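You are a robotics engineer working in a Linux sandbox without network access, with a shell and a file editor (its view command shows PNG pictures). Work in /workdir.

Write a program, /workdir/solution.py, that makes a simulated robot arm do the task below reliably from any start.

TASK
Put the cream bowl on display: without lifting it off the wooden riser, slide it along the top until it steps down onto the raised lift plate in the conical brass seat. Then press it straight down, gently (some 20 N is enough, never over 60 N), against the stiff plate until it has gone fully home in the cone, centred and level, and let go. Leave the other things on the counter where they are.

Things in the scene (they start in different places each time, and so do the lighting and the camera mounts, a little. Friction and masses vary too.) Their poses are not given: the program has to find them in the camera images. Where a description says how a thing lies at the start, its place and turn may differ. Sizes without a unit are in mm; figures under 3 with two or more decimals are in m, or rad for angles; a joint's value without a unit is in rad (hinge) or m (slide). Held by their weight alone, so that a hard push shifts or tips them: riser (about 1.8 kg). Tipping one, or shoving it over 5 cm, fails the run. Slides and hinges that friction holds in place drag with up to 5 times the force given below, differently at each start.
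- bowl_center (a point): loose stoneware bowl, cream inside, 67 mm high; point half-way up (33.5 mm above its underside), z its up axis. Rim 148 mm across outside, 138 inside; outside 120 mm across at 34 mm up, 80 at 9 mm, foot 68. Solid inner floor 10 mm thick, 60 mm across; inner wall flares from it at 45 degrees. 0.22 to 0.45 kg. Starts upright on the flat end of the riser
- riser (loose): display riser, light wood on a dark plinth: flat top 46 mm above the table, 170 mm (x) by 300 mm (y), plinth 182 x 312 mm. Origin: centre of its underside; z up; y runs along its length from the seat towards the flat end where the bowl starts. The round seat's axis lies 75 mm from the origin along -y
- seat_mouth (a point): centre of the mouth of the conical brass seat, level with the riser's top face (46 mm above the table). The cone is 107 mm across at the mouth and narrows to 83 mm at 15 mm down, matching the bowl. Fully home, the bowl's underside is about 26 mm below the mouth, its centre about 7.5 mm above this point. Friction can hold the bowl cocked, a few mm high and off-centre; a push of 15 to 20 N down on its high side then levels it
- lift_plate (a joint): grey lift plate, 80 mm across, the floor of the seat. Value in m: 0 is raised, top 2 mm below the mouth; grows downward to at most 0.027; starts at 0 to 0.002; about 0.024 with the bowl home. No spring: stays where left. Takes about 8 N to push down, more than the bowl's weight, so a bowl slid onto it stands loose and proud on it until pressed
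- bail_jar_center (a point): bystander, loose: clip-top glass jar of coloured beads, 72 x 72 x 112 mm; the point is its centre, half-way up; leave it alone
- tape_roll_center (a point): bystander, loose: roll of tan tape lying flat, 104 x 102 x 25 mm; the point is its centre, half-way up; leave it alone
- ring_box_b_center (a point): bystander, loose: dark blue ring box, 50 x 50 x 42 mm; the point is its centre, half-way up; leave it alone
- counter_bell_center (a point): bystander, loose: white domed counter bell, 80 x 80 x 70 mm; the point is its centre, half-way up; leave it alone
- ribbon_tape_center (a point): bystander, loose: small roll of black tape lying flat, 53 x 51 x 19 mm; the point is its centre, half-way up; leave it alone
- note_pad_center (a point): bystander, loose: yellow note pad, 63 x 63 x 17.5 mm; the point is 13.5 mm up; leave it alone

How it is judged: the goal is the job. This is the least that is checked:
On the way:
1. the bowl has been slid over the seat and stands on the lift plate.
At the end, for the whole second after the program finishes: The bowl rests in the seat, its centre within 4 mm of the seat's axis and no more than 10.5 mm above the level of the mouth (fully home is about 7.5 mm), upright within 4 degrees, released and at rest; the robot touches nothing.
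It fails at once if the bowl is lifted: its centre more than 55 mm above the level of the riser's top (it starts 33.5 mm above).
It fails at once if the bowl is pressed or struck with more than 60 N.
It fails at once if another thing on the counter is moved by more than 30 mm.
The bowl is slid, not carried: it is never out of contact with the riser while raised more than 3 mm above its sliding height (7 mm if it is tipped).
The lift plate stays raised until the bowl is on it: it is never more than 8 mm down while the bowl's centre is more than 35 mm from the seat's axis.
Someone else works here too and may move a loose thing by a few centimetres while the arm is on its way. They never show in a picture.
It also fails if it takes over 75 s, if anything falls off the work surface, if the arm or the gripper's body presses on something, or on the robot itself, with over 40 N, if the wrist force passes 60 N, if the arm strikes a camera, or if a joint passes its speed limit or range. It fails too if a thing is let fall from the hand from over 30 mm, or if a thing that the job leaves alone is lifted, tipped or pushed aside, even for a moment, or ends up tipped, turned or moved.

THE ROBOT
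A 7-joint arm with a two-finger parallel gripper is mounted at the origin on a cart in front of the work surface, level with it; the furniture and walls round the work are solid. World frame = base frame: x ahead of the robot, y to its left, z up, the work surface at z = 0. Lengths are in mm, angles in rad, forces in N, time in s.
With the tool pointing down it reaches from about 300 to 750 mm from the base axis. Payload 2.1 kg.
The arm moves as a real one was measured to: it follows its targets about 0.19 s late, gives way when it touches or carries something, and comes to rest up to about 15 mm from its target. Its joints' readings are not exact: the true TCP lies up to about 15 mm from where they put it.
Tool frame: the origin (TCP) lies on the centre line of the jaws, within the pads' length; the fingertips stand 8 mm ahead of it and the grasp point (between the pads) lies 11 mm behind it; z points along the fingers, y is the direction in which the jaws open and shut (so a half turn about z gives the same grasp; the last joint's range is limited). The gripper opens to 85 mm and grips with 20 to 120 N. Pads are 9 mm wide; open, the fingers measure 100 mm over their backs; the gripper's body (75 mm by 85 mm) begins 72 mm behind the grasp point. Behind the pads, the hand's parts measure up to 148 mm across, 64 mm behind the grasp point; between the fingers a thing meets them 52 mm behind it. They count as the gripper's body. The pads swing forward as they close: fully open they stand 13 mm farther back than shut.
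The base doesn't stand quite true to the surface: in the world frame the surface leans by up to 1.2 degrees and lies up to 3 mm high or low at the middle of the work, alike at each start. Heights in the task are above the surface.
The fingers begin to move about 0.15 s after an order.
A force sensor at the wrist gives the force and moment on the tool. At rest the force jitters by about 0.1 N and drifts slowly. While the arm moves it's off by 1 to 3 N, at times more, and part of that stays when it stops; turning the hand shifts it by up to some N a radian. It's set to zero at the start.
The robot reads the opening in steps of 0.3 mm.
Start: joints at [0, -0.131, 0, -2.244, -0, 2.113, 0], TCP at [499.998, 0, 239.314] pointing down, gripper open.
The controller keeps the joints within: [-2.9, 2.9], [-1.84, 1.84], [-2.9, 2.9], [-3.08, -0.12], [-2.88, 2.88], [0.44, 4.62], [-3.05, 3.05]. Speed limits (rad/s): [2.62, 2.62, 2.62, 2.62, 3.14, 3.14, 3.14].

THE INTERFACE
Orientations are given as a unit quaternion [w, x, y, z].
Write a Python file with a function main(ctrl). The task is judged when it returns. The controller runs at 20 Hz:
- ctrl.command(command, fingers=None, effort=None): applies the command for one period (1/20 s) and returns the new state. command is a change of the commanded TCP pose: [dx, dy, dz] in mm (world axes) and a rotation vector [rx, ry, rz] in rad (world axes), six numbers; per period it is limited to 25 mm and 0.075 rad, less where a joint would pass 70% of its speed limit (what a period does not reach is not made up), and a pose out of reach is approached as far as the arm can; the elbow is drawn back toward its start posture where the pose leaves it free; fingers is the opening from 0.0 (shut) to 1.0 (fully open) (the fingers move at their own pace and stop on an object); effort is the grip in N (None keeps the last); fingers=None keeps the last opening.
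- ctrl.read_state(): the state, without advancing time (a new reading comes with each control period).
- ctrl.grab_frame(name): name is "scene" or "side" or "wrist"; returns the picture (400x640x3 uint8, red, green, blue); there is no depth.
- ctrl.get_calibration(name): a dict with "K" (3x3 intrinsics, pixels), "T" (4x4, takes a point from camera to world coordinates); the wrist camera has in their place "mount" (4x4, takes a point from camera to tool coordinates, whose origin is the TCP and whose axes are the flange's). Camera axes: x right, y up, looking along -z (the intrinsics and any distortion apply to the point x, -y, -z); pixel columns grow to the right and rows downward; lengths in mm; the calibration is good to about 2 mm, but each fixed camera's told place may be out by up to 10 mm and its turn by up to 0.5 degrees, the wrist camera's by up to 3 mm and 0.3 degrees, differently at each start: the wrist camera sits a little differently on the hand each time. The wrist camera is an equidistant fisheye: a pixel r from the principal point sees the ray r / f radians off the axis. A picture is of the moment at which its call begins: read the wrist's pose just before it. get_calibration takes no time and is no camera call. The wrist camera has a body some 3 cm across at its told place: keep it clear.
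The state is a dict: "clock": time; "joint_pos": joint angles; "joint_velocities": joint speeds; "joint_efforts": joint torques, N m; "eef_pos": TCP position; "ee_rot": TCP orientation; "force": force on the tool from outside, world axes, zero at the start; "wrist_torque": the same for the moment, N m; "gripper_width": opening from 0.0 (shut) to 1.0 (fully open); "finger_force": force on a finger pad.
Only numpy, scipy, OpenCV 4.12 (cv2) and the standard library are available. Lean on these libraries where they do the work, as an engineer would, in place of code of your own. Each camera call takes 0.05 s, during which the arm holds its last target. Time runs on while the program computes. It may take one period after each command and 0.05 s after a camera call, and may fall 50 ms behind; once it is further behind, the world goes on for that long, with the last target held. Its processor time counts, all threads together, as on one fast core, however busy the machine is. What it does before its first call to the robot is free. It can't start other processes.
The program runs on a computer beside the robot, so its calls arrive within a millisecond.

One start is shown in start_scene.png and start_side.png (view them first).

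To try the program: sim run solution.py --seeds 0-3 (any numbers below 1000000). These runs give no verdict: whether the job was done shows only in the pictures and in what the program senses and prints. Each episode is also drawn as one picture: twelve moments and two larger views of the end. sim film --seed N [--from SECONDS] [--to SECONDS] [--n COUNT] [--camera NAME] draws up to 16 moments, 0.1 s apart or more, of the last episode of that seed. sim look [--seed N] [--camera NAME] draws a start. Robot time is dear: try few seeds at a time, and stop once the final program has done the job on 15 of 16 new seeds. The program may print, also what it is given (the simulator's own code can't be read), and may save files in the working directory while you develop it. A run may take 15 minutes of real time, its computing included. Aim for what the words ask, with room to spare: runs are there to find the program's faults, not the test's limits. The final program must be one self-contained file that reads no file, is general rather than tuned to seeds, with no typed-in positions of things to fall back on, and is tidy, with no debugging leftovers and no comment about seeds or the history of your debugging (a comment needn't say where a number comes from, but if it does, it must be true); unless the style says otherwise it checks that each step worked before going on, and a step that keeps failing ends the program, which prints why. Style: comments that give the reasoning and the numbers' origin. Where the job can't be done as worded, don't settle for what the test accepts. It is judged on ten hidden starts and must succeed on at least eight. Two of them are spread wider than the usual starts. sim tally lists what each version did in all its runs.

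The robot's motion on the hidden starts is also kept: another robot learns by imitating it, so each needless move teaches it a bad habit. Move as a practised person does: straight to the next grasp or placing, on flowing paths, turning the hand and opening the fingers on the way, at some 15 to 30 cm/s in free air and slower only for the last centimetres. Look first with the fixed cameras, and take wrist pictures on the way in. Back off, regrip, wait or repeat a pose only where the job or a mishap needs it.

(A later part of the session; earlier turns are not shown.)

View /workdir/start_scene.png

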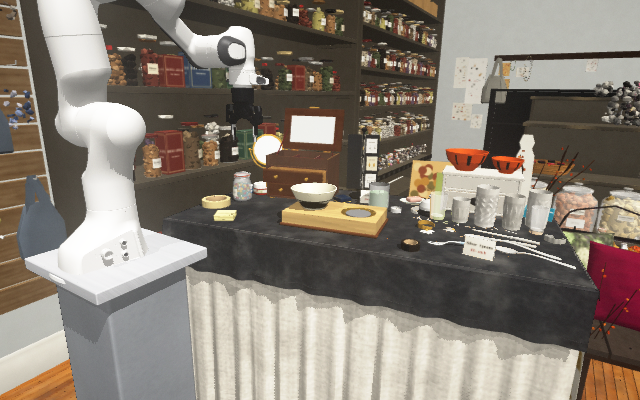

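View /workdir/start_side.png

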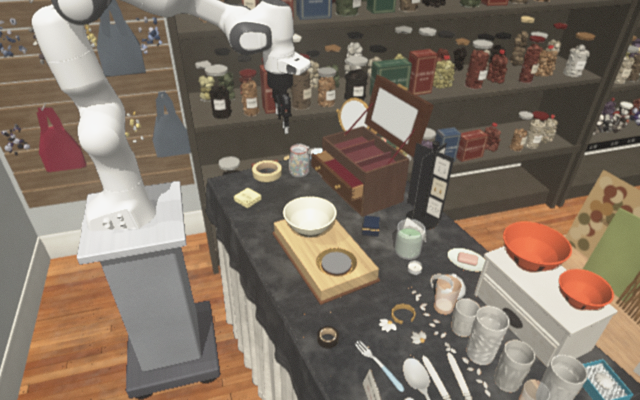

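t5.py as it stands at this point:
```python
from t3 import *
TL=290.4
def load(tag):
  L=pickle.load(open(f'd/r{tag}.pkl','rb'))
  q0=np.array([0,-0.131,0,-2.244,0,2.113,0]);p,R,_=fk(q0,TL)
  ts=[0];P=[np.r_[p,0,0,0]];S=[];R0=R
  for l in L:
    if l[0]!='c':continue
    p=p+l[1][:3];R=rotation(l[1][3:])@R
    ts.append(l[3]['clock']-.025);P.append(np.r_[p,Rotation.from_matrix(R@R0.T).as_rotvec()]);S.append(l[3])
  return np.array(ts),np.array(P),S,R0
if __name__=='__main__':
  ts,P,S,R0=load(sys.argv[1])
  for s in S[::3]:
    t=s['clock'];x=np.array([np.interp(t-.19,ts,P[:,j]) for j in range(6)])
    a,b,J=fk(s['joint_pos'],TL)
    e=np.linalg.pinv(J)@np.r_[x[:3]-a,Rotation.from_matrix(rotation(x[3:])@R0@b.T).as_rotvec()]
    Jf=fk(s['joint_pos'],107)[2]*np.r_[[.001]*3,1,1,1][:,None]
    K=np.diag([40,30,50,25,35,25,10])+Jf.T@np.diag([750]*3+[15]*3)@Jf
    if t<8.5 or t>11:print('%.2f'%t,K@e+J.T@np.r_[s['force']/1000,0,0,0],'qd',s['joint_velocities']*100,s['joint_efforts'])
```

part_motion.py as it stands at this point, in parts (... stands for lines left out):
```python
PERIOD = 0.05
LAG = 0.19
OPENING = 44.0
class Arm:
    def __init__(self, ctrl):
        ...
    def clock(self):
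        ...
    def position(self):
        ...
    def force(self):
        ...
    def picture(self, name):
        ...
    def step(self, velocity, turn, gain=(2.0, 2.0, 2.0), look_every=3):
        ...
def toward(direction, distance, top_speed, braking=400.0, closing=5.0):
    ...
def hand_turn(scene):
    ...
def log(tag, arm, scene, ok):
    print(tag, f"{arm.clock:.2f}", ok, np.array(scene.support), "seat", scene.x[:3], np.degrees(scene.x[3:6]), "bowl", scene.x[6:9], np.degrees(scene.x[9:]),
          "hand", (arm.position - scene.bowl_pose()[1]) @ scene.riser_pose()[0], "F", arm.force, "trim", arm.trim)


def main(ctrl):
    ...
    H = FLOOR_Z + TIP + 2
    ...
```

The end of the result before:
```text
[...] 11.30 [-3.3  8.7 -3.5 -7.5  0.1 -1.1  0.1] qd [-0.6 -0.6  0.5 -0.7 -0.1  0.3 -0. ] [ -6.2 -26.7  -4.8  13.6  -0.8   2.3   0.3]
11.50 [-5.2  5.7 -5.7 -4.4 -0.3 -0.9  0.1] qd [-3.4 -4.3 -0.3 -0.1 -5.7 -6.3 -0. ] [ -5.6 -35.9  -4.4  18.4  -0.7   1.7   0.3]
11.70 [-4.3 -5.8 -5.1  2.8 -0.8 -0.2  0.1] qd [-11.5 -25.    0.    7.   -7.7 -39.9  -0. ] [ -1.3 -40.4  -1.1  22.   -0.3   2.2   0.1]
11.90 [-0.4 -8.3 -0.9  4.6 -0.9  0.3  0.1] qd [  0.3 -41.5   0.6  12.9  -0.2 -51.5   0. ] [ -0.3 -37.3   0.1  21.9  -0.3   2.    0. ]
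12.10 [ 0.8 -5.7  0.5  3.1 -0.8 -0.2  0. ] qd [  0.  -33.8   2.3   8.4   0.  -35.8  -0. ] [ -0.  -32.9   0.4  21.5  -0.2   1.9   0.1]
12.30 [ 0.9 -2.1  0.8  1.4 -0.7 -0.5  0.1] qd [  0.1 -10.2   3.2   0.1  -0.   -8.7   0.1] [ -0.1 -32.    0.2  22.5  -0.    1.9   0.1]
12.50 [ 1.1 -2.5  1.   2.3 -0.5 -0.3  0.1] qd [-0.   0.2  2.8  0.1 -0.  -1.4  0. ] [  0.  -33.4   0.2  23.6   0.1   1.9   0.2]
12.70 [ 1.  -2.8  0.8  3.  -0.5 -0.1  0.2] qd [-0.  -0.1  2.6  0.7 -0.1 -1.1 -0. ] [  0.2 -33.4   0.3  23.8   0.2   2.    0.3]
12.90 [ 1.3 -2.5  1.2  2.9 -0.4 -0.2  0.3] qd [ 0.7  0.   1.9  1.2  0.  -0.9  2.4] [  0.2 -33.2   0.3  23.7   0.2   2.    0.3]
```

```bash
cd /workdir; cat > part_motion.py <<'E'


# -------------------------------------------------------------------- motion

PERIOD = 0.05
LAG = 0.22
# The arm's links as modified Denavit-Hartenberg rows (a, d, alpha in quarter turns).
LINKS = ((0, 333, 0), (0, 0, -1), (0, 316, 1), (82.5, 0, 1), (-82.5, 384, -1), (0, 0, 1), (88, 0, 1))
# How far each joint's target must lead before friction lets it move, rad (measured).
DEAD_BAND = np.array([8, 9, 5, 10, 15, 22, 25]) * 1e-3


def jacobian(state):
    R, p, axes, origins = np.eye(3), np.zeros(3), [], []
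    for (a, d, quarters), angle in zip(LINKS, state["joint_pos"]):
        p = p + a * R[:, 0]
        R = R @ rotation([quarters * np.pi / 2, 0, 0]) @ rotation([0, 0, angle])
        p = p + d * R[:, 2]
        axes.append(R[:, 2])
        origins.append(p)
    return np.vstack([np.cross(axes, state["eef_pos"] - np.array(origins)).T, np.transpose(axes)])


def limited(v, length):
    return v * min(1.0, length / (norm(v) + 1e-9))


def toward(error, top_speed, braking=400.0, closing=5.0):
    """Velocity that closes `error` and arrives at rest."""
    return limited(closing * error, min(top_speed, np.sqrt(2 * braking * norm(error))))


class Arm:
    """Makes the soft, sticky arm follow a smooth reference path.

    Poses are 6-vectors: position, and a rotation vector from the starting attitude.
    """

    def __init__(self, ctrl):
        self.ctrl = ctrl
        self.state = ctrl.read_state()
        self.first_turn = Rotation.from_matrix(tool_pose(self.state)[:3, :3])
        self.ref, self.sent = self.pose, self.pose
        self.rate, self.trim, self.lead = np.zeros(6), np.zeros(6), np.zeros(7)
        self.turn = np.zeros(3)
        self.opening = 85.0
        self.trail = deque(maxlen=10)
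        self.steps = 0

    @property
    def clock(self):
        return self.state["clock"]

    @property
    def position(self):
        return np.asarray(self.state["eef_pos"])

    @property
    def force(self):
        return np.asarray(self.state["force"])

    @property
    def pose(self):
        return np.r_[self.position, self.turn_to(tool_pose(self.state)[:3, :3])]

    def turn_to(self, R):
        return (Rotation.from_matrix(R) * self.first_turn.inv()).as_rotvec()

    def picture(self, name):
        state = self.ctrl.read_state()
        view = View(self.ctrl.grab_frame(name), self.ctrl.get_calibration(name), state)
        self.state = self.ctrl.read_state()
        return view

    def step(self, velocity, pressing=False):
        """Move on at `velocity`; every third step returns a wrist picture."""
        self.steps += 1
        look = self.steps % 3 == 0
        dt = PERIOD * (2 if look else 1)
        self.rate[:3] += limited(velocity - self.rate[:3], 800 * dt)
        self.rate[3:] += limited(limited(4 * (self.turn - self.ref[3:]), 0.6) - self.rate[3:], 3 * dt)

        self.trail.append(np.r_[self.clock, self.ref])
        trail = np.array(self.trail).T
        error = np.array([np.interp(self.clock - LAG, trail[0], row) for row in trail[1:]]) - self.pose
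        error[:3] = np.clip(error[:3], -6, 6)
        if pressing:
            error[2] = 0
        self.trim += 2.5 * dt * error

        J = jacobian(self.state)
        joint_rate = np.linalg.pinv(J) @ self.rate
        self.lead += (DEAD_BAND * np.sign(joint_rate) - self.lead) * np.minimum(np.abs(joint_rate) * dt / 0.003, 0.6)

        target = self.ref + self.rate * dt / 2 + self.trim + 0.4 * error + J @ self.lead
        self.ref = self.ref + self.rate * dt
        move = limited(target[:3] - self.sent[:3], 24)
        sent_turn = Rotation.from_rotvec(self.sent[3:])
        twist = limited((Rotation.from_rotvec(target[3:]) * sent_turn.inv()).as_rotvec(), 0.07)
        self.sent = np.r_[self.sent[:3] + move, (Rotation.from_rotvec(twist) * sent_turn).as_rotvec()]
        self.state = self.ctrl.command(np.r_[move, twist], fingers=self.opening / 85, effort=60)
        self.error = error
        return self.picture("wrist") if look else None


def log(tag, arm, scene, ok):
    print(tag, f"{arm.clock:.2f}", int(ok), np.array(scene.support), "seat", scene.x[:3], np.degrees(scene.x[3:6]), "bowl", scene.x[6:9], np.degrees(scene.x[9:]),
          "hand", (arm.position - scene.bowl_pose()[1]) @ scene.riser_pose()[0], "F", arm.force, "err", arm.error[:3], np.degrees(arm.error[3:]), "trim", arm.trim[:3])


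SLIDE_OPENING, PRESS_OPENING = 44.0, 32.0
HOVER = FLOOR_Z + TIP + 2.0
RISER_DRIFT = [1.0, 1.0, 0.7, .002, .002, .002]


def slide_axes(scene):
    """Rotation whose y axis runs from the seat to the bowl along the riser's top."""
    return scene.riser_pose()[0] @ rotation([0, 0, np.arctan2(-scene.x[6], scene.x[7])])


def reach_in(arm, scene):
    arm.opening = SLIDE_OPENING
    found = False
    deadline = arm.clock + 8
    while arm.clock < deadline:
        goal = scene.bowl_pose()[1] + [0, 0, HOVER]
        if found and norm(goal - arm.position) < 5:
            return
        arm.turn = arm.turn_to(slide_axes(scene) @ np.diag([1.0, -1.0, -1.0]))
        error = goal - arm.ref[:3]
        error[2] += np.interp(norm(error[:2]), [8, 30, 80, 300], [0, 60, 80, 170])
        view = arm.step(np.r_[toward(error[:2], 230), toward(error[2:], 170, 300, 4.5)])
        if view:
            found = found and scene.fit(view, RISER_DRIFT + [1, 1, 0, 0, 0])
            if not found:
                scene.search(view)
                found = scene.fit(view, np.zeros(11))
            log("A", arm, scene, found)
    raise Failure("reach")


def slide(arm, scene):
    axes = slide_axes(scene)
    hand = (arm.position - scene.x[:3]) @ axes
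    bowl = (scene.bowl_pose()[1] - scene.x[:3]) @ axes
    lead = (hand - bowl)[:2]
    start, ease = arm.clock, 0.0
    while arm.clock < start + 8:
        step_down = np.interp(bowl[1], [20, 55], [PLATE_Z, 0])
        ease += np.clip(arm.force[2] - 2.0, 0, 3) * 0.15
        goal = np.array([np.clip(-2.0 * bowl[0], -8, 8), lead[1], HOVER + step_down + ease])
        error = goal - (arm.ref[:3] - scene.x[:3]) @ axes
        speed = min(90, 30 + 120 * (arm.clock - start))
        view = arm.step(axes @ np.r_[3 * error[0], toward(error[1:2], speed, 120, 3.5), 5 * error[2]])
        if view:
            R = scene.riser_pose()[0]
            hand = (view.tool[:3, 3] - scene.x[:3]) @ axes
            pulled = min(0.0, hand[1] - min(lead[1], -4) - bowl[1])
            scene.x[6:8] += (R.T @ axes[:, 1] * pulled)[:2]
            tipping = [2, .05, .02] if bowl[1] + pulled < 65 else [0, 0, 0]
            ok = scene.fit(view, RISER_DRIFT + [3, 5] + tipping, (18, 9, 3))
            bowl = (scene.bowl_pose()[1] - scene.x[:3]) @ axes
            bowl[0] = ((scene.world_points(RIM).mean(axis=0) - scene.x[:3]) @ axes)[0]
            lead = (hand - bowl)[:2]
            log("S", arm, scene, ok)
        if ((arm.position - scene.x[:3]) @ axes)[1] - lead[1] < 1.5:
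            return
    raise Failure("slide")


def press(arm, scene):
    arm.opening = PRESS_OPENING
    start = arm.clock
    limit, drag = 48.0, 0.0
    heights = deque(maxlen=5)
    place = scene.x[:2] + limited(arm.ref[:2] - scene.x[:2], 5)
    while arm.clock < start + 10:
        force = arm.force
        depth = arm.position[2] - scene.x[2] - FLOOR_Z - TIP
        if -17 < depth < -9:
            drag = max(drag, force[2])
            limit = np.clip(drag + 10, 20, 50)
        heights.append(depth)
        if force[2] > limit - 2 and np.ptp(heights) < 0.4:
            print("drag", drag, "depth", depth)
            return
        speed = min(35, 10 + 60 * (arm.clock - start))
        if depth < -19:
            place = place + 0.05 * (force[:2] - limited(force[:2], 1.5))
        view = arm.step(np.r_[4 * (place - arm.ref[:2]), np.clip(3.5 * (force[2] - limit), -speed, speed)], pressing=True)
        if view:
            ok = scene.fit(view, RISER_DRIFT + [2, 2, 6, .04, .04], (18, 9, 3))
            log("P", arm, scene, ok)
    raise Failure("press")


def let_go(arm, scene):
    goal = arm.position + [0, 0, 110]
    start = arm.clock
    while arm.clock < start + 4 and goal[2] - arm.position[2] > 6:
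        loaded = arm.force[2] > 2 or arm.ref[2] < goal[2] - 110
        view = arm.step(toward(goal - arm.ref[:3], 90 if loaded else 200), pressing=loaded)
        if view:
            ok = scene.fit(view, RISER_DRIFT + [2, 2, 2, .04, .04], (18, 9, 3))
            log("R", arm, scene, ok)


def main(ctrl):
    np.set_printoptions(precision=1, suppress=True, linewidth=250)
    arm = Arm(ctrl)
    scene = survey(arm.picture("side"))
    reach_in(arm, scene)
    slide(arm, scene)
    press(arm, scene)
    let_go(arm, scene)
E
sed -i '1i from collections import deque\n' part_vision.py
cat part_vision.py part_motion.py rec.py > dev.py; sim run dev.py --seeds 0-1
```

```text
seed 0: ran (9.0 s, 0.05 s of it while the program computed)
  peaks (forces smoothed over 0.04 s; joint_speed as a share of its limit): {'wrist_N': 19.65, 'joint_speed': 0.18}
  printed:
    A 0.25 1 [ 57  66 111 114] seat [ 459.8 -279.    54. ] [-0.8 -0.3 -6. ] bowl [ 11.7 160.5  -0. ] [ 0. -0.] hand [ -0.9 117.4 185.9] F [0.4 1.3 0.5] err [-0.  0.  0.] [-0.  0. -0.] trim [-0.  0.  0.]
    A 0.45 1 [ 58  62 111 114] seat [ 459.7 -278.4   54.2] [-0.8 -0.2 -6. ] bowl [ 11.7 160.3  -0. ] [ 0. -0.] hand [ -1.5  99.4 172.7] F [0.7 1.4 1.7] err [1.5 3.9 2.9] [-0.  -0.2  1.7] trim [0.6 1.5 1.1]
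    A 0.65 1 [ 41  55 112 116] seat [ 459.7 -277.7   53.7] [-0.9 -0.2 -5.9] bowl [ 11.7 159.8  -0. ] [ 0. -0.] hand [ -0.8  62.1 144.6] F [0.  1.9 0.5] err [-0.2  5.2  4. ] [ 0.2 -0.2 -0.7] trim [0.6 3.9 2.9]
    A 0.85 1 [ 41  49 104 114] seat [ 459.7 -277.2   52.5] [-0.9 -0.2 -5.9] bowl [ 11.7 159.8  -0. ] [ 0. -0.] hand [ -2.   22.8 113. ] F [ 0.5 -1.8  0.5] err [1.3 1.6 2.6] [ 0.  -0.2 -0.8] trim [1.  4.9 4.3]
    A 1.05 1 [ 48  48 105 111] seat [ 459.8 -276.8   51.4] [-1.  -0.2 -5.8] bowl [ 11.6 160.1  -0. ] [ 0. -0.] hand [-2.3  1.9 82.4] F [ 0.3 -0.7  0.6] err [3.1 0.9 2.1] [-0.  -0.2 -0.2] trim [2.3 5.4 5.4]
    A 1.25 1 [45 45 93 99] seat [ 460.1 -276.3   50.9] [-1.  -0.1 -5.7] bowl [ 11.6 160.3  -0. ] [ 0. -0.] hand [-2.1 -0.5 51.6] F [ 0.2  0.2 -0.3] err [ 2.7  0.5 -0.1] [ 0.2 -0.1 -0.1] trim [3.8 5.8 5.5]
    A 1.45 1 [41 42 87 94] seat [ 460.4 -275.8   50.7] [-0.9 -0.1 -5.6] bowl [ 11.6 160.5  -0. ] [0. 0.] hand [-2.  -1.1 29.4] F [ 0.5 -0.8 -0.6] err [ 2.4 -0.9 -0.2] [ 0.2 -0.2  0. ] trim [5.  5.4 5.2]
    S 1.65 1 [41 41 85 95] seat [ 460.6 -275.6   50.7] [-0.8 -0.1 -5.6] bowl [ 11.5 160.6  -0. ] [0. 0.] hand [-0.8 -0.6 21.8] F [ 0.6  0.4 -0.2] err [ 1.4 -0.7  2. ] [ 0.1 -0.3  0.1] trim [5.8 5.  6. ]
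    S 1.85 1 [42 42 86 95] seat [ 460.5 -275.7   50.6] [-0.7 -0.  -5.6] bowl [ 11.5 160.7  -0. ] [0. 0.] hand [ 1.5 -3.6 22.5] F [ 0.9  0.5 -0.5] err [-0.4 -0.1 -0.4] [0.1 0.1 0.1] trim [5.8 4.8 6.1]
    S 2.05 1 [42 42 81 92] seat [ 460.5 -275.5   50.6] [-0.7 -0.  -5.6] bowl [ 11.7 158.5  -0. ] [0. 0.] hand [  2.6 -11.1  24.1] F [1.3 1.7 0. ] err [-2.5  1.2 -3. ] [0.1 0.5 0.2] trim [4.7 5.2 4.9]
    S 2.25 1 [42 42 82 91] seat [ 460.4 -275.5   50.5] [-0.7 -0.  -5.6] bowl [ 12.  148.4  -0. ] [0. 0.] hand [  0.6 -13.1  24.1] F [1.  2.1 1.6] err [-3.5 -0.5 -4.4] [-0.   0.7  0.1] trim [3.  5.2 2.8]
    S 2.45 1 [38 41 80 89] seat [ 460.2 -275.3   50.6] [-0.8 -0.  -5.6] bowl [ 12.7 132.5  -0. ] [0. 0.] hand [ -2.6 -14.1  23.3] F [0.8 2.9 2.4] err [-2.3 -2.3 -3.8] [-0.   0.7  0. ] trim [1.7 4.2 0.8]
    S 2.65 1 [35 40 76 88] seat [ 460.1 -275.2   50.5] [-0.8  0.  -5.6] bowl [ 12.4 113.8  -0. ] [0. 0.] hand [ -5.9 -14.   22.9] F [1.6 2.2 2.8] err [-1.4 -2.4 -3.2] [-0.1  0.5 -0. ] trim [ 1.   2.9 -0.8]
    S 2.85 1 [33 39 76 88] seat [ 459.9 -275.2   50.5] [-0.8  0.  -5.6] bowl [10.  94.4 -0. ] [0. 0.] hand [ -8.  -13.4  22.3] F [1.5 1.6 3.5] err [-0.1 -1.4 -2.5] [-0.1  0.1  0. ] trim [ 0.8  2.1 -2.1]
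    S 3.05 1 [30 39 73 84] seat [ 459.8 -275.3   50.4] [-0.7  0.1 -5.6] bowl [ 6.  76.7 -0.1] [0. 0.] hand [ -7.8 -12.9  21.7] F [1.2 1.7 3.6] err [ 0.5 -1.1 -1.6] [-0.1 -0.1  0. ] trim [ 1.   1.5 -3. ]
    S 3.25 1 [39 39 68 79] seat [ 459.7 -275.4   50.3] [-0.7  0.1 -5.6] bowl [ 1.8 61.2 -1.6] [ 4.3 -0.4] hand [ -7.6 -15.7  20.8] F [0.8 1.1 0.9] err [ 1.7 -1.7 -0.1] [-0.2 -0.3 -0. ] trim [ 1.7  0.7 -3.3]
    S 3.45 1 [39 39 67 69] seat [ 459.5 -275.5   50.2] [-0.6  0.2 -5.6] bowl [-0.1 42.7 -3.4] [6.  0.1] hand [ -5.9 -16.4  21.5] F [0.1 1.  0.6] err [ 4.5 -0.2  3.7] [-0.2 -0.6  0.1] trim [ 3.7  0.3 -1.8]
    S 3.65 1 [41 41 65 69] seat [ 459.3 -275.8   50.1] [-0.6  0.2 -5.6] bowl [-1.5 28.  -5.4] [3.9 0.8] hand [ -0.5 -17.7  25.2] F [ 0.1  0.9 -0.3] err [ 3.5 -0.5  2.5] [-0.1 -0.4  0.1] trim [ 5.5  0.2 -0.3]
    S 3.85 1 [43 43 64 69] seat [ 459.2 -276.1   49.9] [-0.5  0.2 -5.6] bowl [-2.1 14.4 -7.6] [0.3 1.8] hand [  3.  -15.6  28.1] F [1.  1.4 0.6] err [ 1.9 -1.1  1.4] [-0.1 -0.2  0. ] trim [ 6.6 -0.4  0.5]
    S 4.05 1 [43 43 69 69] seat [ 459.1 -276.4   49.8] [-0.5  0.2 -5.6] bowl [-1.8  6.2 -7.9] [0.2 2.2] hand [  4.3 -14.3  28.3] F [0.6 1.3 0.2] err [ 0.6 -0.7  0.6] [-0.1 -0.2  0. ] trim [ 7.  -0.8  0.9]
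    S 4.25 1 [43 43 69 69] seat [ 459.  -276.6   49.6] [-0.4  0.2 -5.6] bowl [-1.7  2.  -7.8] [0.3 2.4] hand [  3.7 -13.5  28.1] F [0.9 1.3 1. ] err [-0.5  0.6 -0.4] [ 0.  -0.1  0. ] trim [ 6.9 -0.7  0.8]
    P 4.45 1 [42 43 69 69] seat [ 459.  -276.7   49.3] [-0.3  0.2 -5.6] bowl [-2.   0.6 -7.7] [0.3 2.6] hand [  3.7 -13.   28.4] F [-0.2  0.3  0.3] err [-1.   1.1  0. ] [ 0.  -0.1  0. ] trim [ 6.5 -0.3  0.7]
    P 4.65 1 [44 44 68 68] seat [ 458.9 -276.7   49.1] [-0.2  0.2 -5.6] bowl [-1.9  0.6 -7.5] [0.1 2.6] hand [ 5.3 -6.3 26.1] F [1.  0.  0.1] err [-4.2 -0.8  0. ] [0.  0.1 0. ] trim [ 4.8 -0.4  0.7]
    P 4.85 1 [41 41 65 66] seat [ 459.  -276.7   48.9] [-0.2  0.2 -5.6] bowl [-1.9  0.7 -7.4] [0.  2.6] hand [ 3.  -1.8 19. ] F [-1.1  0.4  6.2] err [-3.  -4.7  0. ] [-0.2 -0.1  0.1] trim [ 3.  -2.3  0.7]
    P 5.05 1 [41 41 65 66] seat [ 459.  -276.7   48.8] [-0.1  0.2 -5.6] bowl [-1.8  0.7 -8. ] [-0.3  2.5] hand [ 2.8 -1.9 19.4] F [-1.3  1.8  7.6] err [-2.  -4.5  0. ] [-0.2 -0.1  0.1] trim [ 2.  -4.7  0.7]
    P 5.25 1 [41 41 65 67] seat [ 459.  -276.7   48.6] [-0.   0.2 -5.6] bowl [-1.7  0.7 -9.4] [-0.3  2.4] hand [ 2.7 -1.8 18.6] F [-0.5  2.   8.2] err [-1.8 -3.9  0. ] [-0.2  0.1  0.1] trim [ 1.1 -6.7  0.7]
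    P 5.45 1 [41 41 65 67] seat [ 458.9 -276.7   48.4] [ 0.   0.2 -5.6] bowl [ -1.6   0.8 -14.3] [-0.3  2.3] hand [ 2.7 -1.9 17.8] F [0.3 3.6 8.4] err [-1.8 -3.7  0. ] [-0.1  0.3 -0.1] trim [ 0.2 -8.5  0.7]
    P 5.65 1 [40 41 64 67] seat [ 459.  -276.8   48.3] [ 0.1  0.2 -5.6] bowl [ -1.6   0.9 -21.2] [-0.4  2.3] hand [ 2.6 -2.2 17.7] F [0.8 4.  8.4] err [-1.8 -3.7  0. ] [-0.2  0.3 -0.4] trim [ -0.7 -10.3   0.7]
    P 5.85 1 [40 41 64 67] seat [ 459.  -276.8   48.2] [ 0.1  0.2 -5.6] bowl [ -1.7  -1.  -27.7] [-0.7  1.9] hand [ 2.3 -2.  18.4] F [-0.8  5.4 15.6] err [-1.4 -2.2  0. ] [-0.1  0.3 -0.3] trim [ -1.5 -11.7   0.7]
    P 6.05 1 [41 41 64 67] seat [ 459.  -276.7   48. ] [ 0.1  0.2 -5.6] bowl [ -2.   -1.2 -28.3] [-1.4  1.8] hand [ 2.5 -1.9 19.2] F [-0.9  6.  15.3] err [-1.1 -1.7  0. ] [-0.1  0.3 -0.2] trim [ -2.  -12.6   0.7]
    P 6.25 1 [40 41 64 67] seat [ 459.  -276.8   47.9] [ 0.2  0.2 -5.6] bowl [ -2.2  -1.1 -28.3] [-1.4  1.9] hand [ 2.7 -1.8 19.2] F [-1.1  6.1 17. ] err [-1.  -1.5  0. ] [-0.1  0.3 -0.2] trim [ -2.5 -13.3   0.7]
    P 6.45 1 [41 41 64 67] seat [ 458.9 -276.8   47.8] [ 0.2  0.2 -5.6] bowl [ -2.2  -1.2 -28.3] [-1.6  2. ] hand [ 2.8 -1.8 19.3] F [-1.4  6.1 18.3] err [-1. -1.  0.] [-0.2  0.3 -0.2] trim [ -3.  -13.9   0.7]
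    drag 8.395013218153625 depth -27.057170428699216
    R 6.65 1 [40 41 63 67] seat [ 458.9 -276.8   47.8] [ 0.2  0.2 -5.6] bowl [ -2.   -1.1 -28.3] [-1.5  1.8] hand [ 2.7 -1.8 19.3] F [-0.9  5.8 17.1] err [-1.  -0.4  0. ] [-0.2  0.3 -0.2] trim [ -3.5 -14.1   0.7]
    R 6.85 1 [41 41 63 67] seat [ 458.9 -276.8   47.8] [ 0.2  0.2 -5.6] bowl [ -2.1  -1.1 -28.2] [-1.5  1.9] hand [ 2.3 -1.9 19.4] F [3.9 2.9 4.1] err [-1.   0.2  0. ] [-0.1  0.3  0.1] trim [ -4.  -14.    0.7]
    R 7.05 1 [40 40 64 67] seat [ 459.1 -276.8   47.9] [ 0.2  0.2 -5.6] bowl [ -2.4  -0.3 -28.3] [-0.9  2.2] hand [-2.3 -5.3 20.4] F [ 0.5 -0.4 -0.5] err [ 1.2  1.  -5.2] [ 0.1 -0.4  0.3] trim [ -3.8 -13.7  -0.6]
    R 7.25 1 [39 40 67 68] seat [ 459.2 -277.1   47.9] [ 0.2  0.2 -5.6] bowl [ -2.4   0.4 -28.4] [-0.5  2.1] hand [-3.  -8.6 36.5] F [-0.3  0.7 -2.9] err [6.  4.1 6. ] [ 0.  -1.2  0.4] trim [ -1. -12.   2.]
    R 7.45 1 [49 49 70 70] seat [ 458.6 -278.    47.8] [ 0.2  0.2 -5.7] bowl [ -2.9  -0.  -28.4] [-1.   2.6] hand [  7.5 -10.3  84.7] F [ 0.1  1.2 -0. ] err [0.9 6.  6. ] [ 0.1 -0.6  0.3] trim [ 0.3 -9.1  5. ]
    R 7.65 1 [56 57 71 72] seat [ 457.9 -278.9   47.8] [ 0.3  0.2 -5.7] bowl [ -2.6  -0.6 -28.2] [-1.4  2.4] hand [  9.3  -7.2 126.8] F [-0.4 -0.3  0.9] err [-6.   6.  -5.2] [0.5 0.6 0.2] trim [-2.2 -6.1  3.9]
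    tag 225140
seed 1: ran (9.15 s)
  peaks (forces smoothed over 0.04 s; joint_speed as a share of its limit): {'wrist_N': 18.21, 'joint_speed': 0.28}
  printed:
    A 0.25 1 [59 65 78 78] seat [ 559.4 -399.3   50.2] [ 0.3 -0.5 12.9] bowl [ -3.1 129.7  -0. ] [ 0. -0.] hand [ 34.9 272.8 185.3] F [ 0.4  1.3 -0.4] err [-0.  0. -0.] [-0.  0.  0.] trim [-0.  0. -0.]
    A 0.45 1 [55 66 88 88] seat [ 559.4 -399.2   50.3] [ 0.4 -0.5 12.8] bowl [ -3.2 129.9  -0. ] [ 0. -0.] hand [ 31.4 253.3 178.4] F [-0.6  1.8  0.3] err [0.4 2.8 1.3] [-0.1 -0.2 -1.1] trim [0.1 1.1 0.5]
    A 0.65 1 [59 69 93 93] seat [ 559.4 -399.    49.7] [ 0.6 -0.5 12.8] bowl [ -3.2 130.5  -0.1] [ 0. -0.] hand [ 24.7 209.2 165.8] F [ 0.4  0.9 -1.1] err [1.1 3.5 3.6] [-0.  -0.2  0.4] trim [0.6 2.6 2. ]
    A 0.85 1 [63 77 90 92] seat [ 559.2 -398.6   48.6] [ 0.6 -0.5 12.8] bowl [ -2.8 130.4  -0.1] [ 0.1 -0. ] hand [ 17.  162.2 154.3] F [-0.7  0.2 -0.6] err [3.3 5.6 3.8] [ 0.1 -0.   0.7] trim [2.  5.1 4. ]
    A 1.05 1 [66 72 90 95] seat [ 558.8 -398.1   48.3] [ 0.6 -0.5 12.8] bowl [ -2.7 130.1  -0.1] [ 0.1 -0. ] hand [ 15.9 121.1 145. ] F [-0.7  0.9  1.9] err [ 1.7  2.9 -3.7] [0.2 0.5 0.2] trim [3.1 7.1 3. ]
    A 1.25 1 [ 55  61 111 115] seat [ 558.  -395.3   49.3] [ 0.2 -0.4 12.8] bowl [ -2.6 127.6  -0.2] [ 0.2 -0. ] hand [ 10.6  75.9 124.4] F [0.4 1.  0.4] err [-0.5 -2.  -6. ] [-0.1  0.7  0.2] trim [ 3.   6.3 -0. ]
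    A 1.45 1 [ 44  52  99 106] seat [ 557.8 -394.8   49.1] [ 0.2 -0.3 12.8] bowl [ -2.7 127.2  -0.3] [ 0.2 -0. ] hand [ 3.3 31.8 99.8] F [2.  0.6 0.3] err [ 0.9 -1.3 -2.4] [-0.   0.2  0.1] trim [ 3.2  5.5 -1.8]
    A 1.65 1 [38 47 88 95] seat [ 557.9 -394.1   48.7] [ 0.2 -0.3 12.9] bowl [ -2.7 126.9  -0.3] [ 0.2 -0. ] hand [-4.3  9.1 67.9] F [-0.5  1.  -0. ] err [ 3.7 -0.5  4.3] [-0.1 -0.3  0.2] trim [ 4.6  5.3 -0.3]
    A 1.85 1 [35 42 81 89] seat [ 558.4 -393.5   48.6] [ 0.1 -0.3 12.9] bowl [ -2.8 126.7  -0.3] [ 0.2 -0. ] hand [-3.7  6.2 36.3] F [0.8 0.7 1.1] err [ 6.  -1.2  6. ] [-0.2 -1.  -0.1] trim [7.6 4.8 2.6]
    A 2.05 1 [33 42 81 88] seat [ 558.6 -393.1   48.6] [ 0.1 -0.2 12.9] bowl [ -2.9 126.6  -0.4] [ 0.2 -0. ] hand [ 0.4  6.2 22.5] F [ 0.5  1.  -0.3] err [ 2.2 -5.9  5.9] [-0.1 -0.8 -0.4] trim [9.2 2.3 5.5]
    S 2.25 1 [33 42 77 88] seat [ 558.6 -392.8   48.5] [ 0.  -0.2 13. ] bowl [ -3.  126.5  -0.4] [ 0.2 -0. ] hand [ 0.5  1.2 22.9] F [ 0.7  0.7 -0.3] err [-0.  -4.2  2.6] [-0.  -0.4 -0.3] trim [ 9.3 -0.2  7.3]
    S 2.45 1 [34 42 77 87] seat [ 558.6 -392.8   48.5] [-0.1 -0.1 13. ] bowl [ -3.  126.3  -0.4] [ 0.2 -0. ] hand [ 1.3 -4.2 25.5] F [0.3 0.4 0.4] err [-1.1  1.1 -2.6] [ 0.  0. -0.] trim [ 8.9 -0.1  6.4]
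    S 2.65 1 [34 42 75 86] seat [ 558.4 -392.7   48.4] [-0.1 -0.1 13. ] bowl [ -3.1 125.1  -0.4] [ 0.2 -0.1] hand [  0.9 -10.6  24.9] F [0.  2.3 2.6] err [-1.1  0.8 -4.2] [0.  0.3 0.3] trim [8.3 0.4 4.3]
    S 2.85 1 [34 42 74 86] seat [ 558.3 -392.7   48.4] [-0.2 -0.1 13. ] bowl [ -2.7 114.1  -0.4] [ 0.2 -0.1] hand [  0.6 -12.5  24.8] F [0.3 2.  1.9] err [ 0.3 -1.4 -3.9] [-0.2  0.1  0.3] trim [ 8.3 -0.1  2.4]
    S 3.05 1 [33 42 76 86] seat [ 558.1 -392.9   48.3] [-0.2 -0.1 13. ] bowl [-2.7 96.  -0.5] [ 0.2 -0.1] hand [  0.7 -13.3  24.5] F [-0.2  1.2  2.3] err [ 0.8 -0.7 -3.7] [-0.1  0.1  0.2] trim [ 8.7 -0.6  0.5]
    S 3.25 1 [35 42 77 83] seat [ 558.  -393.3   48.1] [-0.1  0.  13. ] bowl [-2.8 76.7 -0.5] [ 0.2 -0.1] hand [  1.2 -12.1  23.2] F [0.4 2.2 1.2] err [ 0.7  0.4 -3.2] [-0.   0.1  0.2] trim [ 9.1 -0.5 -1.2]
    S 3.45 1 [40 41 73 75] seat [ 557.9 -393.5   47.8] [ 0.   0.1 12.9] bowl [-2.6 62.6 -0.6] [8.6 0.7] hand [  1.1 -15.5  19.7] F [-1.1  3.1  5.8] err [ 0.9  0.5 -0.2] [-0.1  0.   0.1] trim [ 9.5 -0.3 -1.7]
    S 3.65 1 [42 42 70 70] seat [ 557.8 -393.7   47.5] [ 0.   0.2 13. ] bowl [-1.7 45.4 -2.5] [5.6 0.7] hand [  2.1 -15.1  23. ] F [ 0.2  1.4 -0.3] err [ 0.6 -0.5  1. ] [-0.2 -0.   0.1] trim [ 9.9 -0.5 -1. ]
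    S 3.85 1 [41 42 66 66] seat [ 557.7 -393.7   47.3] [-0.   0.2 12.9] bowl [-1.8 26.8 -3.8] [3.1 1. ] hand [  2.4 -14.   24.5] F [0.4 1.7 0.6] err [ 0.4 -1.   0.9] [-0.2  0.   0.1] trim [10.1 -1.  -0.5]
    S 4.05 1 [41 42 65 65] seat [ 557.5 -393.9   47.1] [-0.   0.3 12.9] bowl [-1.8 11.3 -5.6] [0.1 1.3] hand [  2.8 -11.1  26.6] F [-0.2  2.2  3.2] err [-0.1 -0.9  0.1] [-0.2  0.1  0.1] trim [10.2 -1.5 -0.3]
    S 4.25 1 [42 42 65 65] seat [ 557.4 -393.8   47. ] [-0.   0.3 12.9] bowl [-2.   4.  -5.7] [0.  1.6] hand [ 4.2 -9.3 26.6] F [-0.3  1.5  3.1] err [-1.3 -0.8 -0.6] [-0.3  0.2  0.1] trim [ 9.7 -1.9 -0.4]
    S 4.45 1 [42 43 64 64] seat [ 557.4 -393.8   46.9] [-0.1  0.3 12.9] bowl [-2.1  2.4 -5.3] [1.1 1.8] hand [ 4.4 -9.2 26.2] F [-0.3  2.   3.7] err [-2.3 -1.4 -1.3] [-0.3  0.3  0.1] trim [ 8.6 -2.5 -1. ]
    S 4.65 1 [41 42 64 64] seat [ 557.4 -393.8   46.9] [-0.1  0.3 12.9] bowl [-1.9  1.4 -5.9] [0.3 1.9] hand [ 3.5 -8.9 26.8] F [0.6 1.6 3.3] err [-2.3 -1.3 -1.7] [-0.2  0.2 -0.1] trim [ 7.4 -3.2 -1.8]
    P 4.85 1 [42 42 63 64] seat [ 557.4 -393.8   46.9] [-0.   0.3 12.9] bowl [-1.8  0.6 -6. ] [0.3 2.1] hand [ 2.9 -8.8 26.7] F [0.5 0.5 0.5] err [-1.8 -0.7  0. ] [-0.1  0.2 -0.2] trim [ 6.5 -3.6 -1.8]
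    P 5.05 1 [41 41 63 64] seat [ 557.5 -393.6   46.9] [-0.   0.3 12.9] bowl [-1.5  0.6 -5.9] [0.2 1.8] hand [ 3.8 -7.6 20.7] F [-2.4  1.5  8.5] err [-2.4 -0.7  0. ] [-0.2  0.2 -0.1] trim [ 5.4 -4.  -1.8]
    P 5.25 1 [41 41 64 64] seat [ 557.5 -393.5   46.8] [-0.1  0.3 13. ] bowl [-1.4  0.4 -6.2] [0.4 1.9] hand [ 4.  -7.5 21. ] F [-2.1  1.2  8.9] err [-3.4  0.1  0. ] [0. 0. 0.] trim [ 3.8 -4.  -1.8]
    P 5.45 1 [41 41 64 64] seat [ 557.5 -393.4   46.7] [-0.1  0.3 13. ] bowl [-1.5  0.3 -7.2] [0.6 2. ] hand [ 3.9 -7.5 20.2] F [-1.3  0.8  9.7] err [-3.4  0.7  0. ] [ 0.1  0.  -0.1] trim [ 2.  -3.7 -1.8]
    P 5.65 1 [39 41 63 64] seat [ 557.4 -393.2   46.7] [-0.   0.4 13. ] bowl [ -1.4   0.3 -10.5] [0.5 1.8] hand [ 3.7 -7.4 19.7] F [-0.2  0.5  9.7] err [-3.3  0.8  0. ] [ 0.3  0.3 -0.1] trim [ 0.4 -3.3 -1.8]
    P 5.85 1 [40 41 63 64] seat [ 557.4 -393.1   46.6] [-0.   0.4 13. ] bowl [ -1.3   0.2 -15.7] [0.5 1.8] hand [ 3.5 -7.4 19.2] F [ 0.3  0.4 10.1] err [-3.2  0.7  0. ] [ 0.3  0.5 -0.1] trim [-1.3 -3.  -1.8]
    P 6.05 1 [40 41 65 65] seat [ 557.6 -393.    46.6] [-0.   0.4 13. ] bowl [ -1.1   0.2 -22.1] [0.4 1.6] hand [ 3.2 -7.3 19. ] F [ 1.3 -0.1 10.5] err [-3.1  0.6  0. ] [ 0.3  0.4 -0.2] trim [-2.8 -2.6 -1.8]
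    P 6.25 1 [41 41 65 65] seat [ 557.6 -392.9   46.5] [-0.   0.4 13. ] bowl [ -1.2   0.5 -28.3] [0.1 1.3] hand [ 3.2 -7.4 20.6] F [-1.5  2.8 16.1] err [-3.   0.5  0. ] [ 0.3  0.4 -0.3] trim [-4.3 -2.4 -1.8]
    P 6.45 1 [41 41 65 65] seat [ 557.5 -392.8   46.4] [-0.   0.4 13. ] bowl [ -1.2   0.6 -28.4] [0.2 1.4] hand [ 3.2 -7.5 20.7] F [-1.1  2.6 16.9] err [-2.9  0.3  0. ] [ 0.2  0.4 -0.3] trim [-5.8 -2.2 -1.8]
    P 6.65 1 [41 41 65 65] seat [ 557.5 -392.8   46.4] [-0.   0.4 13. ] bowl [ -1.2   0.6 -28.4] [0.2 1.3] hand [ 3.1 -7.5 20.6] F [-0.8  2.7 18. ] err [-2.9  0.4  0. ] [ 0.2  0.4 -0.3] trim [-7.2 -2.  -1.8]
    drag 10.051124921033527 depth -25.79600896340034
    R 6.85 1 [41 41 65 65] seat [ 557.5 -392.8   46.3] [-0.   0.4 13. ] bowl [ -1.2   0.6 -28.4] [0.1 1.4] hand [ 3.1 -7.5 20.8] F [ 0.3  2.7 17. ] err [-2.8  0.5  0. ] [ 0.2  0.4 -0.4] trim [-8.6 -1.8 -1.8]
    R 7.05 1 [40 41 65 65] seat [ 557.6 -393.    46.5] [-0.   0.4 13. ] bowl [ -1.2   0.6 -28.2] [-0.1  1.4] hand [ 1.4 -5.7 20.3] F [1.8 0.6 0.9] err [-2.8  0.5  0. ] [ 0.3  0.2 -0.2] trim [-10.   -1.5  -1.8]
    R 7.25 1 [39 39 64 64] seat [ 557.9 -393.3   46.7] [-0.   0.4 13. ] bowl [ -1.3   0.8 -28. ] [-0.1  1.4] hand [-3.5 -3.3 19.7] F [ 0.2  0.4 -1.1] err [ 3.3 -1.8 -6. ] [-0.1 -0.9  0.1] trim [-9.  -2.2 -4.1]
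    R 7.45 1 [41 41 64 64] seat [ 557.9 -393.5   46.8] [-0.   0.4 13. ] bowl [ -1.3   0.8 -28. ] [-0.   1.4] hand [-2.3 -6.1 38.1] F [ 0.6  0.5 -0.9] err [ 4.9 -0.4  6. ] [-0.  -1.1  0.2] trim [-6.6 -2.7 -2. ]
    R 7.65 1 [47 48 66 66] seat [ 557.2 -394.3   46.8] [-0.   0.4 12.9] bowl [ -1.6   0.2 -27.9] [-0.6  1.6] hand [ 3.3 -8.1 86.2] F [-0.  -0.7  0.4] err [0.5 2.3 5.3] [ 0.2 -0.6  0.2] trim [-5.7 -1.8  0.8]
    R 7.85 1 [53 54 67 67] seat [ 556.5 -395.2   46.7] [-0.   0.4 12.8] bowl [ -1.8  -0.3 -27.8] [-1.1  1.8] hand [  3.8  -4.9 125.5] F [-0.5  1.2  1.1] err [-1.2  2.1  0. ] [ 0.4 -0.   0.2] trim [-6.4 -0.7  0.4]
    tag 242841
seed 0 drawn, picture: /workdir/pics/film_15_0.png
seed 1 drawn, picture: /workdir/pics/film_15_1.png
2 run
```

```bash
cd /workdir; cat > t6.py <<'E'
from t5 import *
from scipy.optimize import least_squares
def joints(tag):
  ts,P,S,R0=load(tag)
  T=np.array([s['clock'] for s in S]);Q=np.array([s['joint_pos'] for s in S]);QD=[];TF=[]
  for i,s in enumerate(S):
    q=Q[min(i+3,len(S)-1)].copy();x=P[i+1]
    for k in range(3):
      a,b,J=fk(q,TL);q+=np.linalg.pinv(J)@np.r_[x[:3]-a,Rotation.from_matrix(rotation(x[3:])@R0@b.T).as_rotvec()]
    QD.append(q);TF.append(fk(Q[i],TL)[2].T@np.r_[s['force']/1000,0,0,0])
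  return T,Q,np.array(QD),np.array(TF),np.array([s['joint_velocities'] for s in S]),np.array([s['joint_efforts'] for s in S])
if __name__=='__main__':
  rows=[]
  for tag in sys.argv[1:]:
    T,Q,QD,TF,V,E=joints(tag);col=[]
    for j in range(7):
      im=np.full((200,900,3),255,np.uint8);cv2.line(im,(0,100),(900,100),(180,)*3)
      for k in (-20,20):cv2.line(im,(0,100+2*k),(900,100+2*k),(225,)*3)
      for k in range(9):cv2.line(im,(k*110,0),(k*110,200),(225,)*3)
      e=(np.interp(T-.22,T-.025,QD[:,j])-Q[:,j])*1e3
      for y,c in ((e*2,(0,0,255)),(np.clip(V[:,j]*400,-90,90),(255,0,0)),(TF[:,j]*15,(0,160,0)),((E[:,j]-np.median(E[:,j]))*20,(0,0,0))):
        cv2.polylines(im,[np.int32(np.c_[T*110,100-y])],0,c,1,cv2.LINE_AA)
      col.append(im)
    rows.append(np.vstack(col))
  cv2.imwrite('z.png',np.hstack(rows))
E
python3 t6.py 225140 242841
```

View /workdir/z.png

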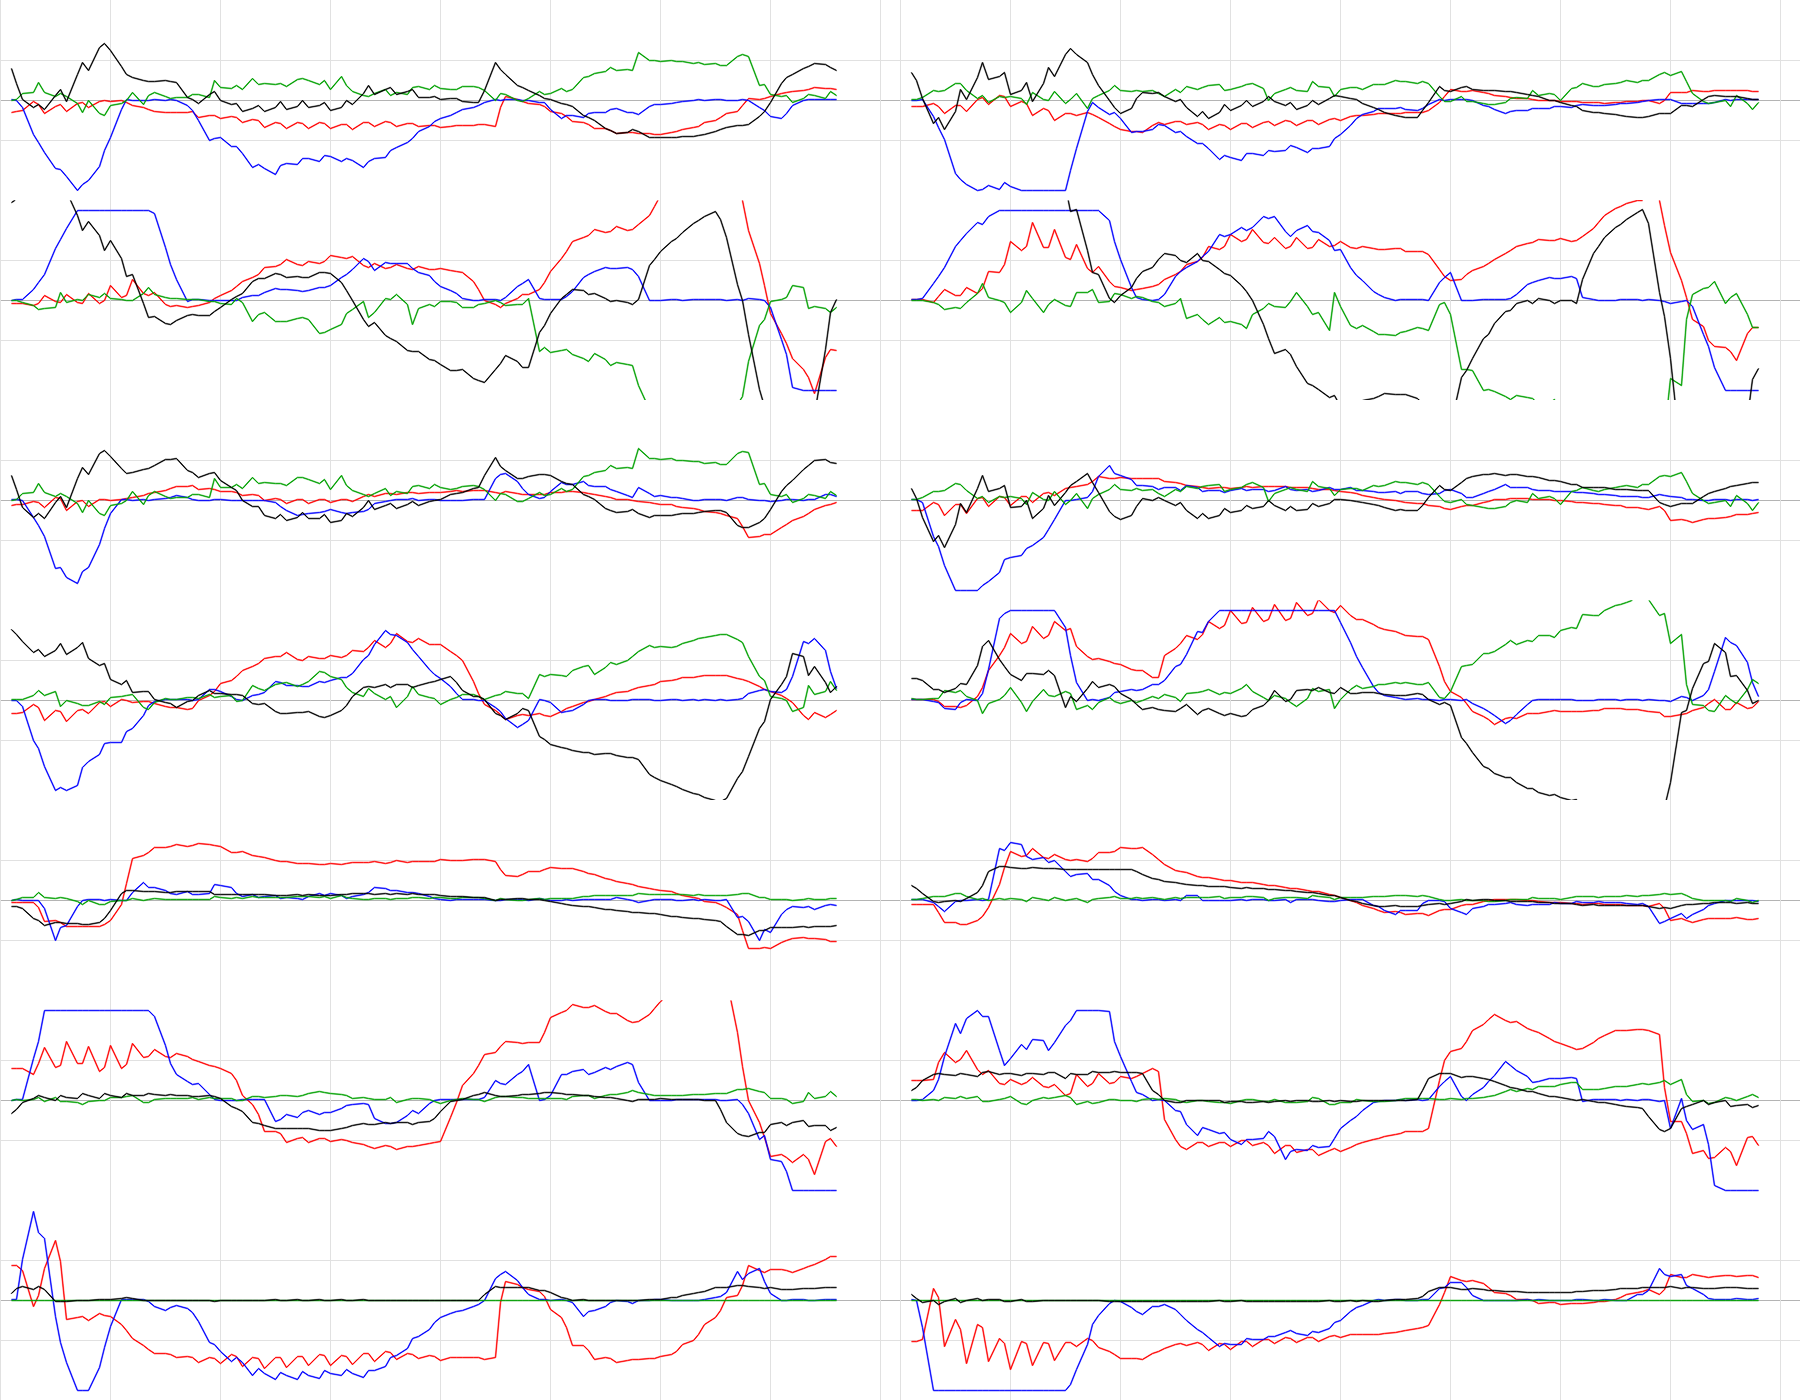

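```bash
cd /workdir; cat > t7.py <<'E'
from t6 import *
np.set_printoptions(precision=2)
def grav(q):
    T=np.eye(4);ax=[];og=[];cols=[]
    for (a,d,s),t in zip(DH,q):
        A=np.eye(4);A[:3,:3]=rotation([s*np.pi/2,0,0]);A[0,3]=a/1e3
        B=np.eye(4);B[:3,:3]=rotation([0,0,t]);B[2,3]=d/1e3
        T=T@A@B;ax.append(T[:3,2]);og.append(T[:3,3])
        for c in (np.zeros(3),*np.eye(3)*.1):
            p=T[:3,3]+T[:3,:3]@c;v=np.zeros(7);v[:len(ax)]=np.cross(ax,p-np.array(og))[:,2]*9.81;cols.append(v)
    return np.array(cols).T
D=[joints(t) for t in sys.argv[1:]]
G=[[grav(q) for q in d[1]] for d in D]
sc=np.r_[[.001]*3,1,1,1][:,None]
best=[]
for Lf in (0,107,200,290):
  JJ=[[fk(q,Lf)[2]*sc for q in d[1]] for d in D]
  for dl in (0,.03,.06,.09,.12):
    A=[];b=[]
    for (T,Q,QD,TF,V,E),g,Js in zip(D,G,JJ):
      e=np.array([np.interp(T-dl,T-.025,QD[:,j]) for j in range(7)]).T-Q
      for i in range(3,len(T)):
        J=Js[i];n=np.linalg.svd(J)[2][-1];Pn=np.eye(7)-np.outer(n,n)
        M=np.c_[np.diag(e[i]),J[:3].T@J[:3]@e[i],J[3:].T@J[3:]@e[i],-np.diag(V[i]),-J[:3].T@J[:3]@V[i],-J[3:].T@J[3:]@V[i],g[i],np.eye(7)]
        A.append(Pn@M);b.append(Pn@E[i])
    A=np.vstack(A);b=np.concatenate(b);x=np.linalg.lstsq(A,b,rcond=1e-7)[0]
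    print(Lf,dl,'%.3f'%np.std(A@x-b),x[:9],x[9:18]);best.append((np.std(A@x-b),x))
x=min(best,key=lambda a:a[0])[1]
R=np.vstack([d[5]-np.array(g)@x[18:-7]-x[-7:]+d[3] for d,g in zip(D,G)]);V=np.vstack([d[4] for d in D])
for j in range(7): print(j+1,np.median(R[V[:,j]>.015,j]),np.median(R[V[:,j]<-.015,j]))
E
python3 t7.py 225140 242841
```

```text
0 0 0.605 [-29.2   13.87  44.24  31.88  22.27  13.74   0.09 280.09  31.82] [-2.52  6.42 15.92  8.05  4.25  2.02  0.87 36.98  5.33]
0 0.03 0.482 [-18.14  15.69  49.45  34.79  26.09  15.42   2.02 325.91  29.04] [-0.6   6.33 12.41  8.64  4.62  1.88  1.14 42.16  4.42]
0 0.06 0.328 [ -0.38  17.87  62.14  36.26  29.06  17.06   2.82 374.39  26.8 ] [ 1.7   6.14 10.    8.58  4.27  1.64  1.   44.82  3.76]
0 0.09 0.220 [ 13.37  20.6   72.05  33.66  30.62  18.91   3.12 407.7   23.2 ] [ 2.47  5.88  7.26  7.21  2.93  1.44  0.73 44.07  3.02]
0 0.12 0.203 [ 17.69  23.43  76.37  28.8   31.39  20.62   3.73 427.52  19.25] [ 1.55  5.56  4.24  5.29  1.23  1.22  0.54 40.85  2.33]
107 0 0.571 [-15.36  17.03  19.5   26.11  24.47  16.65   1.27 272.    29.72] [ 0.75  6.81 13.73  7.18  4.5   2.92  0.81 33.81  5.38]
107 0.03 0.444 [ -1.    19.81  20.26  28.61  28.78  18.93   3.44 312.73  26.28] [ 2.81  6.81 10.22  7.68  5.1   2.85  1.09 38.35  4.37]
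107 0.06 0.286 [ 20.31  23.27  28.08  30.09  32.11  21.15   4.49 353.95  23.47] [ 5.18  6.77  8.15  7.66  4.89  2.66  0.97 40.1   3.63]
107 0.09 0.174 [ 36.09  27.01  34.71  27.94  34.02  23.3    4.95 381.1   19.57] [ 5.68  6.59  6.11  6.42  3.75  2.42  0.71 38.83  2.86]
107 0.12 0.171 [ 41.22  30.54  37.45  23.77  35.09  25.07   5.63 396.34  15.55] [ 4.29  6.28  4.05  4.66  2.26  2.11  0.52 35.45  2.18]
200 0 0.552 [ -2.9   21.26   3.02  22.26  24.99  18.67   3.07 257.95  24.49] [ 3.74  7.4  12.51  6.55  4.34  3.6   0.89 30.23  4.73]
200 0.03 0.427 [ 13.75  25.06   2.35  24.83  29.25  21.33   5.54 293.18  20.04] [ 5.92  7.54  9.46  7.04  5.01  3.59  1.19 34.02  3.6 ]
200 0.06 0.276 [ 37.08  29.72   8.66  26.68  32.41  23.91   6.91 327.71  16.31] [ 8.28  7.62  7.96  7.1   4.82  3.42  1.06 35.07  2.81]
200 0.09 0.181 [ 53.75  34.4   14.74  25.25  34.23  26.21   7.59 349.21  11.92] [ 8.55  7.5   6.66  6.    3.77  3.15  0.79 33.4   2.07]
200 0.12 0.194 [ 58.99  38.57  17.78  21.96  35.29  27.97   8.35 360.23   7.77] [ 6.84  7.2   5.39  4.39  2.44  2.77  0.57 29.95  1.48]
290 0 0.545 [  8.74  26.31  -7.58  19.7   24.38  20.07   5.24 239.5   17.18] [ 6.5   8.14 11.95  6.07  3.93  4.13  1.07 26.41  3.62]
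290 0.03 0.428 [ 27.09  31.22  -7.61  22.63  28.27  22.97   8.   268.93  11.65] [ 8.8   8.44  9.61  6.6   4.57  4.16  1.36 29.42  2.4 ]
290 0.06 0.293 [ 51.58  37.02  -0.71  25.05  30.96  25.78   9.68 297.15   6.92] [11.09  8.63  8.81  6.73  4.32  4.01  1.22 29.89  1.57]
290 0.09 0.224 [ 68.44  42.57   6.38  24.48  32.45  28.15  10.56 313.51   2.09] [11.15  8.56  8.2   5.77  3.31  3.71  0.93 27.97  0.92]
290 0.12 0.246 [ 73.4   47.32  10.67  22.12  33.35  29.87  11.39 320.87  -2.15] [ 9.18  8.24  7.55  4.3   2.09  3.29  0.66 24.56  0.5 ]
1 nan -0.2658317506693706
2 -0.23168863941380666 -3.2101939900727112
3 0.459622344042479 -1.1303743416059624
4 1.589806320228135 0.20483533024340125
5 1.113788713520139 -0.5713320916587588
6 0.9901601144393408 -0.4374613500619034
7 0.3464135426791697 -0.31012545200490627
numpy/_core/fromnumeric.py:3860: RuntimeWarning: Mean of empty slice.
  return _methods._mean(a, axis=axis, dtype=dtype,
numpy/_core/_methods.py:144: RuntimeWarning: invalid value encountered in scalar divide
  ret = ret.dtype.type(ret / rcount)
```

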